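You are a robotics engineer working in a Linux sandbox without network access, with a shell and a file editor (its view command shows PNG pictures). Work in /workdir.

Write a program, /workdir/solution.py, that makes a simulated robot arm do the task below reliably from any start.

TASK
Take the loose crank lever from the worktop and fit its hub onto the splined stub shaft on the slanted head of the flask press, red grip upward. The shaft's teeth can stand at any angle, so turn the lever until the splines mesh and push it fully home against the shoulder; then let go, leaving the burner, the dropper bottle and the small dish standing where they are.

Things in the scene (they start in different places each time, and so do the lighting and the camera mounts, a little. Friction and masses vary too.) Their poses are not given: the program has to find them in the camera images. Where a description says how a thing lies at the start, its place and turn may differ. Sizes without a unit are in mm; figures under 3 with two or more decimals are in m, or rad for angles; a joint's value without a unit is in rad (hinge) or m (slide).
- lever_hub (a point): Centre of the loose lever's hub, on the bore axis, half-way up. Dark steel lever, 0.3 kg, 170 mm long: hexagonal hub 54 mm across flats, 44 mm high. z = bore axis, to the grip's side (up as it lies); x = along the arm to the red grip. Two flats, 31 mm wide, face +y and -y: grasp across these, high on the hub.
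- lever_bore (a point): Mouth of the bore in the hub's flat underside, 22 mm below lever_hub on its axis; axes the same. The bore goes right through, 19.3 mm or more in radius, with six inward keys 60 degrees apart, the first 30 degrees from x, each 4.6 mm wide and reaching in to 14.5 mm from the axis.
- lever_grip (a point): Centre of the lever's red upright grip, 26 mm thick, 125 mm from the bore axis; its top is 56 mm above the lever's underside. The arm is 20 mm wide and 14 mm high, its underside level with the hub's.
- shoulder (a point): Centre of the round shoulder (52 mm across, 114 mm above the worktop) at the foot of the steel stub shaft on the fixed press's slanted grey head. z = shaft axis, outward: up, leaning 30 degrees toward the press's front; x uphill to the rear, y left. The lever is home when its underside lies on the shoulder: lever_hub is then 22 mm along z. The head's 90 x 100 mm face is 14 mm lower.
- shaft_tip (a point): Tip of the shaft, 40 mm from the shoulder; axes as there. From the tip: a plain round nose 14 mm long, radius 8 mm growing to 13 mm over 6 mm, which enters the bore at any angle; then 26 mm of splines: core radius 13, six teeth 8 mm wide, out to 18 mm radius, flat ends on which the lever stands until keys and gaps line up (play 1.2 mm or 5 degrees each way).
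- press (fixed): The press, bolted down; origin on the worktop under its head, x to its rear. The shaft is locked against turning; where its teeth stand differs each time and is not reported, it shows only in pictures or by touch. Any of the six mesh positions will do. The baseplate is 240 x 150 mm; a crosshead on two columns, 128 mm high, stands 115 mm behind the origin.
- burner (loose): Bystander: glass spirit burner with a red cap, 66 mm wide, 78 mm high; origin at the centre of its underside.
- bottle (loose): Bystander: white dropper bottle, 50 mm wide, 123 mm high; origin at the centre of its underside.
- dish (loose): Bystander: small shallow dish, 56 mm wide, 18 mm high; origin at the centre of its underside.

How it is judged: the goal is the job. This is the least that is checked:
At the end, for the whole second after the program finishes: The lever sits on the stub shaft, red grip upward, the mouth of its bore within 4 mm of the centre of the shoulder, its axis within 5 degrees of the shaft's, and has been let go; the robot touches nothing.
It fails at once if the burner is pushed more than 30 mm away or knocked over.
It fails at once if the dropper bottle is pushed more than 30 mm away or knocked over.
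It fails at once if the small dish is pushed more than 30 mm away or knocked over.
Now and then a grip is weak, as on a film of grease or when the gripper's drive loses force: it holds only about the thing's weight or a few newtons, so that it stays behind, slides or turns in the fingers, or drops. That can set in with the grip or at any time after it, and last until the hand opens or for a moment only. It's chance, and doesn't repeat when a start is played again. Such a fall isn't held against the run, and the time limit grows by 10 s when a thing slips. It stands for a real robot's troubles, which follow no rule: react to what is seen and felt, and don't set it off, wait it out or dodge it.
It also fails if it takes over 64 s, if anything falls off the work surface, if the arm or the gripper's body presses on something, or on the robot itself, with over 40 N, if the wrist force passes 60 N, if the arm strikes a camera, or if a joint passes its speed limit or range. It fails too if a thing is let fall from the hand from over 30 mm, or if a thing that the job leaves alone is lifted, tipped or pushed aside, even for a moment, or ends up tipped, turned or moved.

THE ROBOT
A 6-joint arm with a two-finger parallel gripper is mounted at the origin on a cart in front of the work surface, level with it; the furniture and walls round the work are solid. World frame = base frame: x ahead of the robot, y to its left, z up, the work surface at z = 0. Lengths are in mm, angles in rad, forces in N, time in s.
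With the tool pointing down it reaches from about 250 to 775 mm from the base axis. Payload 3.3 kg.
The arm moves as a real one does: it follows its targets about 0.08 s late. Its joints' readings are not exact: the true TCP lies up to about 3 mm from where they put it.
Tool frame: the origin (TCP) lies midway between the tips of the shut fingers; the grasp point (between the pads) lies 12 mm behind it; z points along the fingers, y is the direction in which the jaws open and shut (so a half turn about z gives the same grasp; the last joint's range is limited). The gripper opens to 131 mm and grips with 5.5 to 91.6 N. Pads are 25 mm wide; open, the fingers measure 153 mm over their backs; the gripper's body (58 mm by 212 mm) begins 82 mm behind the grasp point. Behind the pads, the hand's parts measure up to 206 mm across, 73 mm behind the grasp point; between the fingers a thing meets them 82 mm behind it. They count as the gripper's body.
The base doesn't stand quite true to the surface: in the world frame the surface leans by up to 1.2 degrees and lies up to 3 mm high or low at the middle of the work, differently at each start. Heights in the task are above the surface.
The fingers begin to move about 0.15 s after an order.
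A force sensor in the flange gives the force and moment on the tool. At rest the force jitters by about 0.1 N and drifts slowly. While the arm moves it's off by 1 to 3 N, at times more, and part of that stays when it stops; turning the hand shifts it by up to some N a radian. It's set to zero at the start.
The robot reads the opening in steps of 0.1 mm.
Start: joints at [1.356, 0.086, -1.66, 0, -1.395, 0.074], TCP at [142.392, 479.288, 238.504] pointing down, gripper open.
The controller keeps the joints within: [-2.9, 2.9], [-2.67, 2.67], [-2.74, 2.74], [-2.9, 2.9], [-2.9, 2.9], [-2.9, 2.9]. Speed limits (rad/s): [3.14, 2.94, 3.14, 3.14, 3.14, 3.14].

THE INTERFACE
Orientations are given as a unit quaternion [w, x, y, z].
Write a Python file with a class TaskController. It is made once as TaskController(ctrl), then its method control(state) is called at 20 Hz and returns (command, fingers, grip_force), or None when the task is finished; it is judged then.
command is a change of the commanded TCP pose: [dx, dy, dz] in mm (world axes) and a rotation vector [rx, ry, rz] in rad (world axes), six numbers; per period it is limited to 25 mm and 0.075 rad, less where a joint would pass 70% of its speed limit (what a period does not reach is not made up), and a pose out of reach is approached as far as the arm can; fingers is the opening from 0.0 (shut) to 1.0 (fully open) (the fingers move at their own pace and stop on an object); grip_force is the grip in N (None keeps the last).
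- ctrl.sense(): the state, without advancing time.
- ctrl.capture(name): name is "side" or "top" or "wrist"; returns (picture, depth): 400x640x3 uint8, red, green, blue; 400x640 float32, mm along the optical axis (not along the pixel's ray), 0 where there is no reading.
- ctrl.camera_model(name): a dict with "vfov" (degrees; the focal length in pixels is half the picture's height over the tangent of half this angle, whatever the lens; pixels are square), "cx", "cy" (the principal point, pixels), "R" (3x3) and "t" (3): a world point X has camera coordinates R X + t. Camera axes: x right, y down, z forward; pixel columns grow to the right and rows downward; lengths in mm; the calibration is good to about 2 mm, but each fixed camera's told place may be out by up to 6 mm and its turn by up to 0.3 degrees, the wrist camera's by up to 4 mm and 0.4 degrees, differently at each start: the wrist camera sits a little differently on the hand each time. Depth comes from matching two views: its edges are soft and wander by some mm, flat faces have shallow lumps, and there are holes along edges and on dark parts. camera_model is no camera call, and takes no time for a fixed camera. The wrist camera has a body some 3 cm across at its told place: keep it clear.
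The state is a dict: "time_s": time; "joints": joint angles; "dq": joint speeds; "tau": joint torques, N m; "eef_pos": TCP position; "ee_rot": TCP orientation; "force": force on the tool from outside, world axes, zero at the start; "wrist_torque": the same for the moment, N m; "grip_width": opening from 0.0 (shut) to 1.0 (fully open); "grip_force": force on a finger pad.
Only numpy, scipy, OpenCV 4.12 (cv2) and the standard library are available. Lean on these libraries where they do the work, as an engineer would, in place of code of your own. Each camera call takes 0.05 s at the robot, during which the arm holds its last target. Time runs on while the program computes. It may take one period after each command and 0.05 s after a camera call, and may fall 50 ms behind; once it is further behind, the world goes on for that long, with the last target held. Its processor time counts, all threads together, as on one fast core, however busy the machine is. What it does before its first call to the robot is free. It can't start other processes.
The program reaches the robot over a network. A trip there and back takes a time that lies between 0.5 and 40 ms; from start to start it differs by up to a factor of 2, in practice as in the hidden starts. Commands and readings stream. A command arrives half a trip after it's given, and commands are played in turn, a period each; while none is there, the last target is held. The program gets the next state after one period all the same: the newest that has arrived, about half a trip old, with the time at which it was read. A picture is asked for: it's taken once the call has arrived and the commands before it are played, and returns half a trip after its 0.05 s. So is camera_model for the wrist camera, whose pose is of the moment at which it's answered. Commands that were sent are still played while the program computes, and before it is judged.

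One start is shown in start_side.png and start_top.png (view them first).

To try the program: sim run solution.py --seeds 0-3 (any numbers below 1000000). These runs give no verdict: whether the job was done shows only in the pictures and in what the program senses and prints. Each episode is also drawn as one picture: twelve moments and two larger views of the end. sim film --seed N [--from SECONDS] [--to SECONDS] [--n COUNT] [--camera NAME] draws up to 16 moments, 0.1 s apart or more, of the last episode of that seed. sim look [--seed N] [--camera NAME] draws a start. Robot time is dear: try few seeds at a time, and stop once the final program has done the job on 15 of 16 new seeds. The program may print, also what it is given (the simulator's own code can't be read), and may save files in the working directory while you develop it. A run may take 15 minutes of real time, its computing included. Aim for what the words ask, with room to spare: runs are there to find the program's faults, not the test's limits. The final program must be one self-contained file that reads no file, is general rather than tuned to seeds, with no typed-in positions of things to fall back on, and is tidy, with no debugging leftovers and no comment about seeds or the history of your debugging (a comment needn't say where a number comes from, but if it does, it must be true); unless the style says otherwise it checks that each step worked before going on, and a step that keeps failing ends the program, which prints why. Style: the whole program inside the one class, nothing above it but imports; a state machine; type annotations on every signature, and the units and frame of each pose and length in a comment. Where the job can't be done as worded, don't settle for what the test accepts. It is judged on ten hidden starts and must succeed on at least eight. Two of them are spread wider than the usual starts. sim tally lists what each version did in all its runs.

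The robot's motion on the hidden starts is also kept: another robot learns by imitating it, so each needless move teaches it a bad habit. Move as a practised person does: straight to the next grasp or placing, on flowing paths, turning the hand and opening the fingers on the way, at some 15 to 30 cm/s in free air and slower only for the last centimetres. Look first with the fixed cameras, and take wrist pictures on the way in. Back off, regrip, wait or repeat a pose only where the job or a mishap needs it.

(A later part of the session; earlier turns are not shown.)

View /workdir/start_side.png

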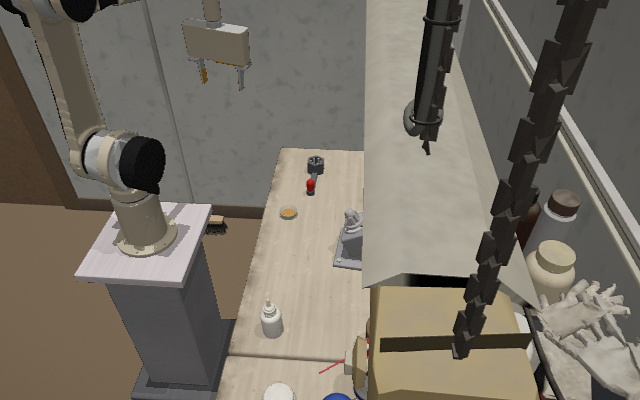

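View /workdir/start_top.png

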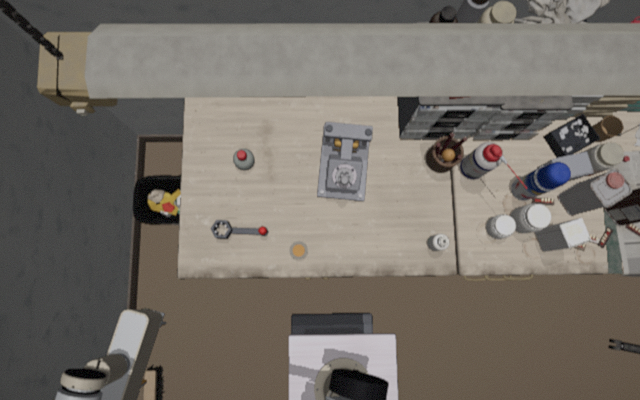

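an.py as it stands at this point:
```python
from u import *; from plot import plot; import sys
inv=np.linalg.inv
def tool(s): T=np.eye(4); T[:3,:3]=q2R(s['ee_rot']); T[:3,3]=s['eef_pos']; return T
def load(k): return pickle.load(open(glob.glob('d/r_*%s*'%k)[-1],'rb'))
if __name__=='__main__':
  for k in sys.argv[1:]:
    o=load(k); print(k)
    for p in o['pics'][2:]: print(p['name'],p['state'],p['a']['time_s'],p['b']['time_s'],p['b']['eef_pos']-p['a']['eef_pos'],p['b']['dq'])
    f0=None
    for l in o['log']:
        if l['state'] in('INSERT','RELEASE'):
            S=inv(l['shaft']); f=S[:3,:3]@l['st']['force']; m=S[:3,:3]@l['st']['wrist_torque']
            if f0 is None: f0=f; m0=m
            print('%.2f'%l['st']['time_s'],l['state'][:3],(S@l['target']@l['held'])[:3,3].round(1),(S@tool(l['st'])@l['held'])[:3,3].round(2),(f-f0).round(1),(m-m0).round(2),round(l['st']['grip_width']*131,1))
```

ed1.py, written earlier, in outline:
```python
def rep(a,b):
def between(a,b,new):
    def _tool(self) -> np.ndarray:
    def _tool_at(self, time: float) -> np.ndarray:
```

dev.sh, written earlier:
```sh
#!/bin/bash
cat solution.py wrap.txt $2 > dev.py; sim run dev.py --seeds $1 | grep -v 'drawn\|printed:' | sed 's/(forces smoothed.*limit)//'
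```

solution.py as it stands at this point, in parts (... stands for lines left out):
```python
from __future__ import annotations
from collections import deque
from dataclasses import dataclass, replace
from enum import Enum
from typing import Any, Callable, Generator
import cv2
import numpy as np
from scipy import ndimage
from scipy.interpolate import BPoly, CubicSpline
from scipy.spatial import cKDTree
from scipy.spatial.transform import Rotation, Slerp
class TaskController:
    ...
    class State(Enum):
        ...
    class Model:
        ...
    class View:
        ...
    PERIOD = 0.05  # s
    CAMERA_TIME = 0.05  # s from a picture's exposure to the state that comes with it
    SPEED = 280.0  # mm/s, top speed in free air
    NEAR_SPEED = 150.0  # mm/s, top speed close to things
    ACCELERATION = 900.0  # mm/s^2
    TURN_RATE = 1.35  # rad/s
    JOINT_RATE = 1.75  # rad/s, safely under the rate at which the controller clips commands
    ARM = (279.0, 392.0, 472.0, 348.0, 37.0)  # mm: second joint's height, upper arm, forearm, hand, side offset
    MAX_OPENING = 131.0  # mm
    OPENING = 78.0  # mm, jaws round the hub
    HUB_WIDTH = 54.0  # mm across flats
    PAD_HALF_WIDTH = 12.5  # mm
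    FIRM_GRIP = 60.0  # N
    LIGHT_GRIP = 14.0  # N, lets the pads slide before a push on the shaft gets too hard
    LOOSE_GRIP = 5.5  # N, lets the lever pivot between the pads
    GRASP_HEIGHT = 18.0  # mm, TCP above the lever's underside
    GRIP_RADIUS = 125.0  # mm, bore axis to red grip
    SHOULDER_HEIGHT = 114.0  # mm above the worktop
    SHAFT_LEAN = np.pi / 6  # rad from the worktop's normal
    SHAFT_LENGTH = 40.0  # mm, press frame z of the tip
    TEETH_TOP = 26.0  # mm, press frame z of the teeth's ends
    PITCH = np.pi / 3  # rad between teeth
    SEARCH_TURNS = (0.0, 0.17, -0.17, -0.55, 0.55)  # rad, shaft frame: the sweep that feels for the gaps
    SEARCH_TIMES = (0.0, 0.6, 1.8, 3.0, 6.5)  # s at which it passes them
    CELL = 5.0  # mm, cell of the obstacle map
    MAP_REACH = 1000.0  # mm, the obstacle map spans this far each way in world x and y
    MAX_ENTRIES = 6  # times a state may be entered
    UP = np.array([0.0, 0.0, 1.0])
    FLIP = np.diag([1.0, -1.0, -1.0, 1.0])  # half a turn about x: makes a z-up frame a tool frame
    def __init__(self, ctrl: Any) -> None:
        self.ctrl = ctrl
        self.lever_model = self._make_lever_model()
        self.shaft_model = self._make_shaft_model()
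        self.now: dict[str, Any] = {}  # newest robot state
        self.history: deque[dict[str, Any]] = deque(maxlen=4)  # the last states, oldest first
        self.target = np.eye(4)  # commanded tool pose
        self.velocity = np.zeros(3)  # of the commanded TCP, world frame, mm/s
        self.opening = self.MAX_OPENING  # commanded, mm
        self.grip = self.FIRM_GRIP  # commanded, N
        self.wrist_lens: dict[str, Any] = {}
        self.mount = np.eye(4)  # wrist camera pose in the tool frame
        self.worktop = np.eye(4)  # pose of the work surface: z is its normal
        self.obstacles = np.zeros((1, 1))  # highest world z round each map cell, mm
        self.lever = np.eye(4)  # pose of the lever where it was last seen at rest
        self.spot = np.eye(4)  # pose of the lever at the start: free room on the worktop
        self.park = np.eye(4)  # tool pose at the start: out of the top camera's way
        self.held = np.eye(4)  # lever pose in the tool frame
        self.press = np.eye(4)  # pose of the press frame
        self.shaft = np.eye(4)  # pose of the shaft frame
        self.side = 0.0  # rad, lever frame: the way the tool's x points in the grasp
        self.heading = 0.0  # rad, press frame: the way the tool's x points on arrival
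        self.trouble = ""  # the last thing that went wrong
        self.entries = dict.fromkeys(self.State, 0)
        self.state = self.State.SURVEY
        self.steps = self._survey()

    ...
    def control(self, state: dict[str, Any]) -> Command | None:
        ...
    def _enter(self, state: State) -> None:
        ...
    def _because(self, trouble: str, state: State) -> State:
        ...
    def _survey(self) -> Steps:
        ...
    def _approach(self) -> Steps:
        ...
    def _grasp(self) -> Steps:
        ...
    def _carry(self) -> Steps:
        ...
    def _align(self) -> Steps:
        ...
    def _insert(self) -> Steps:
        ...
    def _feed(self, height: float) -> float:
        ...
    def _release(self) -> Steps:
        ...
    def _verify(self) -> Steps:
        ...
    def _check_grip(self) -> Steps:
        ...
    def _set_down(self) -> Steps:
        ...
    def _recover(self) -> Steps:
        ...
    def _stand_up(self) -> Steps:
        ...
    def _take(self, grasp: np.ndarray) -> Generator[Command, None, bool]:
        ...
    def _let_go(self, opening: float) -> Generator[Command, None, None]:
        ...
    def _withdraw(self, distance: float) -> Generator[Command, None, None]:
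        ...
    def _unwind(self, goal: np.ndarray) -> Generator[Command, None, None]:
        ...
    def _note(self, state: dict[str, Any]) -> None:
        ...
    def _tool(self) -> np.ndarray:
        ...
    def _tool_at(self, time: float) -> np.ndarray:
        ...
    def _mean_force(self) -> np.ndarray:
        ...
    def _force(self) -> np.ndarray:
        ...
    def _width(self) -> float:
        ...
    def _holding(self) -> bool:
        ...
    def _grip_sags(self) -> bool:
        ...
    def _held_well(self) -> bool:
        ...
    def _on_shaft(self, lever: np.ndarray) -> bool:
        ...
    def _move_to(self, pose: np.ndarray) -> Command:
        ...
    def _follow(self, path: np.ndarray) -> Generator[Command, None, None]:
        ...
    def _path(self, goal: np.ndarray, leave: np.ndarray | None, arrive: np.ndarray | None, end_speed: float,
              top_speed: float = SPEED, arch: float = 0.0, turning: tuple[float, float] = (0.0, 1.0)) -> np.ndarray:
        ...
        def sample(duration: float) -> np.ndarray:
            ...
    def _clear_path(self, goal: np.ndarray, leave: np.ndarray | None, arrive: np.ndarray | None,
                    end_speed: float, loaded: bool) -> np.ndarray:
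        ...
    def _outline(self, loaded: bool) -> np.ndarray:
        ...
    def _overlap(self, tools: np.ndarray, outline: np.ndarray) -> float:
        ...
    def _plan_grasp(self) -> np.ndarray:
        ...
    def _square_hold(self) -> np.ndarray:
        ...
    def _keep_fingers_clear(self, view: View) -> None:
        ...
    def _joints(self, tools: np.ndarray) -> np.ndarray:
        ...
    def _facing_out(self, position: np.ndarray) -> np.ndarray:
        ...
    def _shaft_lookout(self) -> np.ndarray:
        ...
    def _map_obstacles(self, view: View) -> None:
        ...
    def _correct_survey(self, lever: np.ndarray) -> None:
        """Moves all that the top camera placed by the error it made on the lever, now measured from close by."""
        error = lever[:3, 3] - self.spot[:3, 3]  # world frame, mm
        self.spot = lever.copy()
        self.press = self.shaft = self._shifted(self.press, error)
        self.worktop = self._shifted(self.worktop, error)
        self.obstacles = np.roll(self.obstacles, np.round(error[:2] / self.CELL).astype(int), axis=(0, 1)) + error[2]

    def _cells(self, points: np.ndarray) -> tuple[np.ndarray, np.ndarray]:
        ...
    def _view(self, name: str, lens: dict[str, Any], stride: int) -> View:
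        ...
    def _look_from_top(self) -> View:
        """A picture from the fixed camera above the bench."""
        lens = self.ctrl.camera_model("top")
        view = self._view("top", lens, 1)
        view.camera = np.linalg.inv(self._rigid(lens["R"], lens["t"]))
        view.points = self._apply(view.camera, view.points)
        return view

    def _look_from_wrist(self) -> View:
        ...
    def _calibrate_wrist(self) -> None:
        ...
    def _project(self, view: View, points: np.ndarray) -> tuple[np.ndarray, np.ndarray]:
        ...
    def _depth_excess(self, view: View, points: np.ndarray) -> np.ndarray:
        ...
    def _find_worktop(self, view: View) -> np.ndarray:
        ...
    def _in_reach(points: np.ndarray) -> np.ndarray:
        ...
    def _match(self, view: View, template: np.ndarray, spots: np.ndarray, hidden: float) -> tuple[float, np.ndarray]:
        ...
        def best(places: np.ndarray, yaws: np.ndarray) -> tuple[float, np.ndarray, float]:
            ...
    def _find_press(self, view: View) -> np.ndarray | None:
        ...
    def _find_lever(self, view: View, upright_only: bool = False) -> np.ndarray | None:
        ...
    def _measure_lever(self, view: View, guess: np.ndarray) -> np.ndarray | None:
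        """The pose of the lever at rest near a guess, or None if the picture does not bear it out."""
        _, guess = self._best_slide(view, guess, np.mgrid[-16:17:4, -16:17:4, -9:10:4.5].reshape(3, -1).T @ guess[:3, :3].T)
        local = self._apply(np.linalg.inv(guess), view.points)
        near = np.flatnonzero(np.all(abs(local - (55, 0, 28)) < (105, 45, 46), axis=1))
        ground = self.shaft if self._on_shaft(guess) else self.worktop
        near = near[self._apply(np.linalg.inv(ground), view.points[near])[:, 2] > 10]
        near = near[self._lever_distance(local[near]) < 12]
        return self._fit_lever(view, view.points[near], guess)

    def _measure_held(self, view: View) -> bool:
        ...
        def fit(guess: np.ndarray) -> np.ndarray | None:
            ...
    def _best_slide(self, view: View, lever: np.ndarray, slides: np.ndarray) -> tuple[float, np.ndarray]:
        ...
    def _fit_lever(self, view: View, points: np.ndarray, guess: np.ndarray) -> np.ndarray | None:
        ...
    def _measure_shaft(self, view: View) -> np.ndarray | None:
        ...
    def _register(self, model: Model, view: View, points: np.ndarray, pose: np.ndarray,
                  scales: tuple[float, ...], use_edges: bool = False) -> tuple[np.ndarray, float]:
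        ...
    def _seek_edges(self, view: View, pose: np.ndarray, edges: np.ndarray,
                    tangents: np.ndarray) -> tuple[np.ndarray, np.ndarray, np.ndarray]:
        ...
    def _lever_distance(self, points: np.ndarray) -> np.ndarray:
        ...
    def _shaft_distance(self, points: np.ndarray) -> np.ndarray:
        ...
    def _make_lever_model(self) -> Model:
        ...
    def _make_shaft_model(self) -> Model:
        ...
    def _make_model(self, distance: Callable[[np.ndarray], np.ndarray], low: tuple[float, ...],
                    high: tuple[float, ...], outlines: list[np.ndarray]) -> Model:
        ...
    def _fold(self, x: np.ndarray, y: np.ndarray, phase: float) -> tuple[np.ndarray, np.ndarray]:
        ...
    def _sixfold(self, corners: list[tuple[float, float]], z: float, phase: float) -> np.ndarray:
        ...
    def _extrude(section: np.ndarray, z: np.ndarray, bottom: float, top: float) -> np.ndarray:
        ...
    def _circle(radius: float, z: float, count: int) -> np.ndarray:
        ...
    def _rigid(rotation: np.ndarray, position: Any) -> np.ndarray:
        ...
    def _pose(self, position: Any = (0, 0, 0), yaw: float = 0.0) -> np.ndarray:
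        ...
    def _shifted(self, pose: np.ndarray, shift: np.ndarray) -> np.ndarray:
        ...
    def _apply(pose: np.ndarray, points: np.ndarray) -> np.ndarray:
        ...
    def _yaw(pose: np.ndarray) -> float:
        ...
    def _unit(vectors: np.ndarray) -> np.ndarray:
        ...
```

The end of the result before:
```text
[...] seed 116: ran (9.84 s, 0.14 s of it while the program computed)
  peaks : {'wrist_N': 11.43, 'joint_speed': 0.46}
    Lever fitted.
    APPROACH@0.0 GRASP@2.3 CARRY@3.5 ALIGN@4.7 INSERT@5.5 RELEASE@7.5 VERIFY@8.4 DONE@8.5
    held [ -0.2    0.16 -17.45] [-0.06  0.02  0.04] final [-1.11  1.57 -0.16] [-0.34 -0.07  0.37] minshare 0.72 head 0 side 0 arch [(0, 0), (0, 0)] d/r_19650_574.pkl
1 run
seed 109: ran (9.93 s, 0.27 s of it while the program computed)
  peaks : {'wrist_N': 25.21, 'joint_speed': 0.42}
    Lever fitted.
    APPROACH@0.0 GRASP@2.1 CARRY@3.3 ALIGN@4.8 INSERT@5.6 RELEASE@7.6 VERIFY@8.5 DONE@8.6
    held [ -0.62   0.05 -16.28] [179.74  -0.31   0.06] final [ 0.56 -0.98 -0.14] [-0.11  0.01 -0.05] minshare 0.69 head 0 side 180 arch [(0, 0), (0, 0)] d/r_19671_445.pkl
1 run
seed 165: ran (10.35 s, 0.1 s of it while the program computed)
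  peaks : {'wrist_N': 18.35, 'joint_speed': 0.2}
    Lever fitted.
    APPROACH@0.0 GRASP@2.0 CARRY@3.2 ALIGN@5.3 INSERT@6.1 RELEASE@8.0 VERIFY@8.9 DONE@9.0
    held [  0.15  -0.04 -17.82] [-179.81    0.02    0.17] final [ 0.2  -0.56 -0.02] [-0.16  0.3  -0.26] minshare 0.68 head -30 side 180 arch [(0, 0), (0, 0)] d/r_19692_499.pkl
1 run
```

```bash
cd /workdir; cat > injC.txt <<'E'
    def _carry(s):
        if s.entries[s.State.CARRY]==1:
            yield from s._withdraw(85.0)
            gs=[s.target@s._rigid(Rotation.from_euler('x',sg*1.35).as_matrix(),(0,0,0)) for sg in (1,-1)]
            g=min(gs,key=lambda g:g[1,2])
            yield from s._follow(s._path(g,None,None,0.0))
            yield from s._withdraw(0.1)
            s.opening=62.0
            for _ in range(6): yield s._move_to(s.target)
            yield from s._withdraw(70.0)
            yield from s._follow(s._path(s._facing_out(s.target[:3,3]+60*s.UP),s.UP,None,0.0))
            return s.State.RECOVER
        return (yield from super()._carry())
E
for s in 101 120 129 152; do ./dev.sh $s injC.txt; done
```

```text
seed 101: stopped at 17.32 s: the arm or the gripper's body pressed on something with over 40 N (arm forearm on robot_cart_c0) (17.32 s, 0.28 s of it while the program computed)
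  peaks : {'wrist_N': 5.48, 'joint_speed': 0.57}
1 run
seed 120: ran (19.28 s, 0.22 s of it while the program computed)
  peaks : {'wrist_N': 7.3, 'joint_speed': 0.42}
    Lever fitted.
    APPROACH@0.0 GRASP@2.3 CARRY@3.5 RECOVER@9.8 APPROACH@10.4 GRASP@11.1 CARRY@12.3 ALIGN@14.2 INSERT@14.9 RELEASE@16.9 VERIFY@17.8 DONE@18.0
    held [  0.72   0.32 -15.63] [180.    -0.11  -0.07] final [ 1.11 -1.53  0.07] [-1.3   0.03 -0.21] minshare 0.69 head 0 side 180 arch [(0, 0), (0, 0), (0, 0)] d/r_19779_671.pkl
1 run
seed 129: ran (18.18 s, 0.26 s of it while the program computed)
  peaks : {'wrist_N': 9.24, 'joint_speed': 0.52}
    Lever fitted.
    APPROACH@0.0 GRASP@1.9 CARRY@3.1 RECOVER@8.2 APPROACH@8.8 GRASP@10.1 CARRY@11.3 ALIGN@13.1 INSERT@13.9 RELEASE@15.8 VERIFY@16.7 DONE@16.8
    held [  1.09   0.12 -17.48] [-0.18  0.13 -0.09] final [-0.67  1.45  0.41] [-0.47  0.06  0.14] minshare 0.6 head 0 side 0 arch [(0, 0), (0, 0), (0, 0)] d/r_19818_595.pkl
1 run
seed 152: ran (18.0 s, 0.59 s of it while the program computed)
  peaks : {'wrist_N': 2.7, 'joint_speed': 0.43}
    2.1 s: the lever is not where it was expected
    4.2 s: the lever is not where it was expected
    6.1 s: the lever is not where it was expected
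    8.5 s: the lever is not where it was expected
    10.9 s: the lever is not where it was expected
    15.9 s: the lever is not where it was expected
    Giving up: the lever is not where it was expected.
    APPROACH@0.0 RECOVER@2.1 APPROACH@2.7 RECOVER@4.2 APPROACH@4.8 RECOVER@6.1 APPROACH@6.8 RECOVER@8.5 APPROACH@9.2 RECOVER@10.9 APPROACH@13.9 RECOVER@15.9 APPROACH@16.6
    held [  0.   0. -18.] [0. 0. 0.] final [ 110.19  381.32 -195.26] [-149.53  -26.46  -14.69] minshare 0.25 head 0 side 0 arch [(0, 0), (33, 0), (30, 0), (28, 0), (29, 0), (0, 0), (0, 0)] d/r_19851_521.pkl
1 run
```

```bash
cd /workdir; python3 -c "
from an import *
o=load('19851_521'); print(o['log'][0]['lever'],o['log'][0]['press'],o['worktop'])
ims=[p['im'][...,::-1] for p in o['pics'][1:3]]; p=o['pics'][1]; P=cloud(p['d'],p['lens']); ims.append(cm(P[...,2],-20,100,p['d']>0)); p=o['pics'][2]; ims.append(cm(p['d'],200,350,p['d']>0))
cv2.imwrite('m2.png',np.vstack([np.hstack(ims[:2]),np.hstack(ims[2:])]))"; sim film --seed 101 --from 6 --to 17.3 --n 16
```

View /workdir/m2.png

View /workdir/pics/part_2_101.png

```text
[[  0.988  -0.156   0.007 454.771]
 [  0.156   0.988  -0.005 202.4  ]
 [ -0.006   0.006   1.     -9.702]
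 [  0.      0.      0.      1.   ]] [[   0.867   -0.07    -0.493  521.967]
 [   0.058    0.998   -0.039 -102.137]
 [   0.495    0.005    0.869  102.36 ]
 [   0.       0.       0.       1.   ]] [[ 1.     0.     0.007 -0.   ]
 [ 0.     1.    -0.005 -0.   ]
 [-0.007  0.005  1.    -7.725]
 [ 0.     0.     0.     1.   ]]
picture: /workdir/pics/part_2_101.png
```

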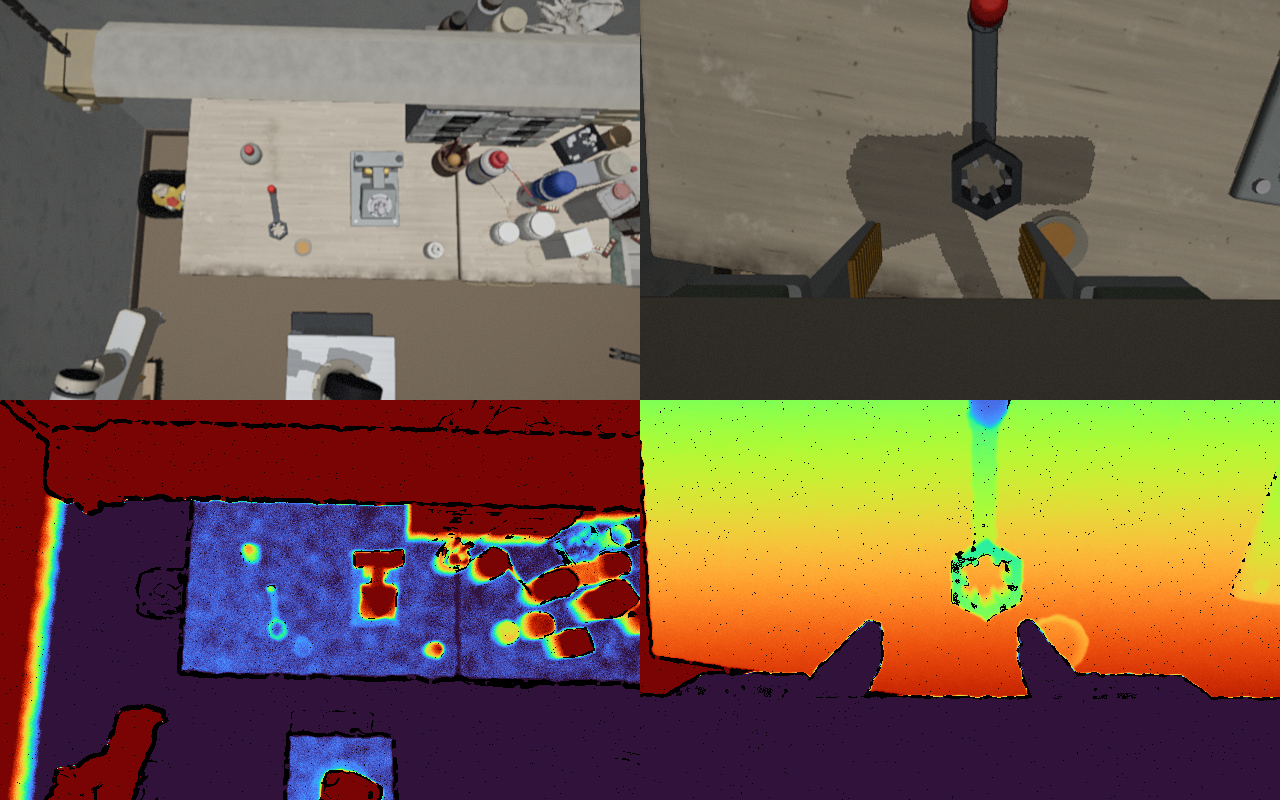

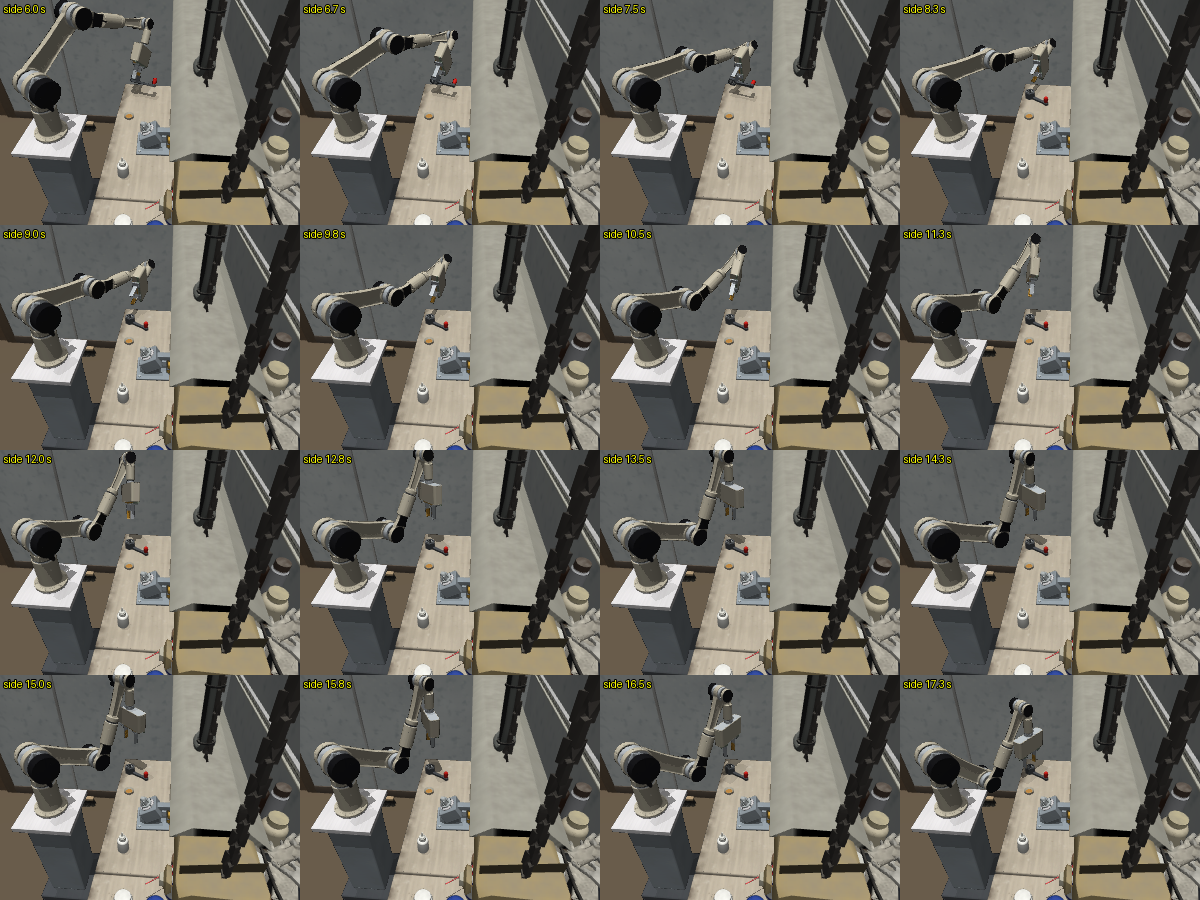

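```bash
cd /workdir; python3 - <<'E'
import ed1
from ed1 import *
rep("-9:10:4.5]","-15:16:5]")
between("        near = np.flatnonzero(np.all","        return self._fit_lever(view, view.points[near]",'''        near = np.flatnonzero(np.all(abs(local - (55, 0, 22)) < (125, 65, 65), axis=1))
        if len(near) < 200:
            return None
        if self._on_shaft(guess):
            height = self._apply(np.linalg.inv(self.shaft), view.points[near])[:, 2]
        else:
            height = view.points[near] @ self.worktop[:3, 2]
            height -= np.percentile(height, 30)  # most of these points are on the worktop
        near = near[(height > 8) & (self._lever_distance(local[near]) < 12)]
''')
rep("        view.camera = np.linalg.inv(self._rigid(lens[\"R\"], lens[\"t\"]))\n","        view.camera = self._shifted(np.linalg.inv(self._rigid(lens[\"R\"], lens[\"t\"])), self.top_error)\n")
rep("        error = lever[:3, 3] - self.spot[:3, 3]  # world frame, mm","        self.top_error = error = lever[:3, 3] - self.spot[:3, 3]")
rep("        self.worktop = np.eye(4)","        self.top_error = np.zeros(3)  # correction to the top camera's told place, world frame, mm\n        self.worktop = np.eye(4)")
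open('solution.py','w').write(ed1.s)
E
cat > t8.py <<'E'
exec(open('t4.py').read().split('for f in')[0])
rng=np.random.default_rng(0); n=0; bad=0; S=[]; S2=[]; S3=[]
for f in sorted(glob.glob('d/r_*')):
    o=pickle.load(open(f,'rb')); c.worktop=o['worktop']; L=o['log']; l0=L[0]['lever']; p=o['pics'][2]
    def V(p):
        c.ctrl.p=p; c.mount=p['mount']; v=c._view('wrist',o['lens'],2); v.camera=p['fits'][0][2]; v.points=c._apply(v.camera,v.points); return v
    v=V(p); c.shaft=L[0]['press']; log.clear(); l=c._measure_lever(v,l0); S.append(log[0])
    if l is None: print(f,'none',log); continue
    for k in range(6):
        e=rng.uniform(-1,1,3)*[18,18,15]; r=c._measure_lever(v,l@c._pose(e,rng.uniform(-.08,.08))); n+=1
        if r is None or np.linalg.norm((r-l)[:3,3])>1: bad+=1; print(f,e,None if r is None else (r-l)[:3,3],log[-1])
    for p in o['pics']:
        if p['state']=='ALIGN' and len(p['fits'])==2:
            v=V(p); T=[x[1] for x in p['fits'] if x[0]=='shaft'][0]
            for k in range(3):
                e=rng.uniform(-1,1,3)*[12,12,8]; c.press=L[-1]['press'].copy(); c.press[:3,3]=T[:3,3]+e; c.press=c._pose(c.press[:3,3],rng.uniform(-.06,.06))@c._pose(-c.press[:3,3])@c.press
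                r=c._measure_shaft(v)
                if r is None: print('shaft none',f,e,log[-1]); continue
                d=inv(T)@r; S2.append([np.hypot(*d[:2,3]),abs((np.degrees(c._yaw(d))+30)%60-30),np.degrees(np.arccos(min(1,d[2,2]))),log[-1][0]])
        if p['state']=='VERIFY' and p is o['pics'][-1]:
            v=V(p); c.shaft=L[-1]['shaft']; r=c._measure_lever(v,c.shaft@c._pose(yaw=c._yaw(inv(c.shaft)@L[-1]['lever']))); S3.append([r is not None,*log[-1]])
print(n,bad,np.min(S,0),np.max(S,0)); print('shaft',np.max(S2,0),np.percentile(S2,95,axis=0),np.min(S2,0)); print('verify',np.min(S3,0),np.max(S3,0))
E
OMP_NUM_THREADS=1 python3 t8.py
cat > injC.txt <<'E'
    def _grasp(s):
        if s.entries[s.State.GRASP]>1: return (yield from super()._grasp())
        gs=[s.lever@s._pose((0,0,20),a)@s.FLIP for a in (np.pi/2,-np.pi/2)]; g=min(gs,key=lambda g:abs(s._joints(g)[5]))
        s.opening=90.0
        yield from s._follow(s._path(g@s._pose((0,0,-70)),None,None,0.0))
        yield from s._take(g); yield from s._withdraw(70.0)
        b=np.arctan2(g[1,3],g[0,3]); p=s.target[:3,3].copy()
        yield from s._follow(s._path(s._facing_out(p),None,None,0.0))
        yield from s._follow(s._path(s._pose(p,b-1.13)@s.FLIP,None,None,0.0))
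        t=s.target@s._rigid(Rotation.from_euler('y',1.22).as_matrix(),(0,0,0))
        yield from s._follow(s._path(t,None,None,0.0))
        yield from s._follow(s._path(s._shifted(t,-52*s.UP),None,None,0.0,80.0))
        yield from s._let_go(131.0); yield from s._withdraw(60.0)
        yield from s._follow(s._path(s._facing_out(p+70*s.UP),s.UP,None,0.0))
        return s.State.RECOVER
E
./dev.sh 152; for s in 120 129; do ./dev.sh $s injC.txt; done
```

```text
d/r_18170_615.pkl [2.057 9.784 6.357] [ 0.208 -0.071  2.073] (0.78, 0.0)
d/r_18170_615.pkl [ 5.593 15.67   5.544] [ 0.21  -0.051  2.058] (0.79, 0.0)
d/r_18170_615.pkl [14.787 11.794 10.656] [ 0.19  -0.098  2.058] (0.79, 0.0)
d/r_18170_615.pkl [-7.53  10.445 -6.756] [ 0.202 -0.054  2.059] (0.79, 0.0)
d/r_18170_615.pkl [ 6.598 10.774  4.253] [ 0.22  -0.071  2.081] (0.79, 0.0)
d/r_18170_615.pkl [  2.152 -17.225   1.88 ] [ 0.195 -0.073  2.054] (0.78, 0.0)
414 6 [0.64 0.  ] [0.81 0.07]
shaft [0.304 1.608 0.476 0.86 ] [0.148 0.55  0.245 0.84 ] [0.002 0.    0.01  0.77 ]
verify [1.   0.65 0.  ] [1.   0.74 0.06]
seed 152: ran (9.92 s, 0.07 s of it while the program computed)
  peaks : {'wrist_N': 12.4, 'joint_speed': 0.31}
    Lever fitted.
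    APPROACH@0.0 GRASP@2.1 CARRY@3.3 ALIGN@4.8 INSERT@5.5 RELEASE@7.6 VERIFY@8.5 DONE@8.6
    held [  0.48  -0.03 -17.75] [-0.26  0.07 -0.25] final [-0.76  0.35 -0.14] [ 0.45  0.13 -0.41] minshare 0.74 head 0 side 0 arch [(0, 0), (0, 0)] d/r_19937_521.pkl
1 run
seed 120: stopped at 10.50 s: the force at the wrist passed 60 N (10.5 s, 0.19 s of it while the program computed)
  peaks : {'wrist_N': 60.58, 'joint_speed': 0.57}
1 run
seed 129: ran (38.82 s, 0.46 s of it while the program computed)
  peaks : {'wrist_N': 10.14, 'joint_speed': 0.6}
    15.1 s: the lever is on its side
    Lever fitted.
    APPROACH@0.0 GRASP@2.2 RECOVER@14.5 STAND_UP@15.1 RECOVER@29.6 APPROACH@30.2 GRASP@31.0 CARRY@32.2 ALIGN@34.0 INSERT@34.7 RELEASE@36.4 VERIFY@37.3 DONE@37.5
    held [  0.39   0.05 -17.59] [-0.16  0.25 -0.12] final [-0.26  0.75  0.36] [ 0.24  0.06 -0.01] minshare 0.36 head 0 side 0 arch [(0, 0), (0, 0), (0, 0), (0, 0), (0, 0)] d/r_20032_599.pkl
1 run
```

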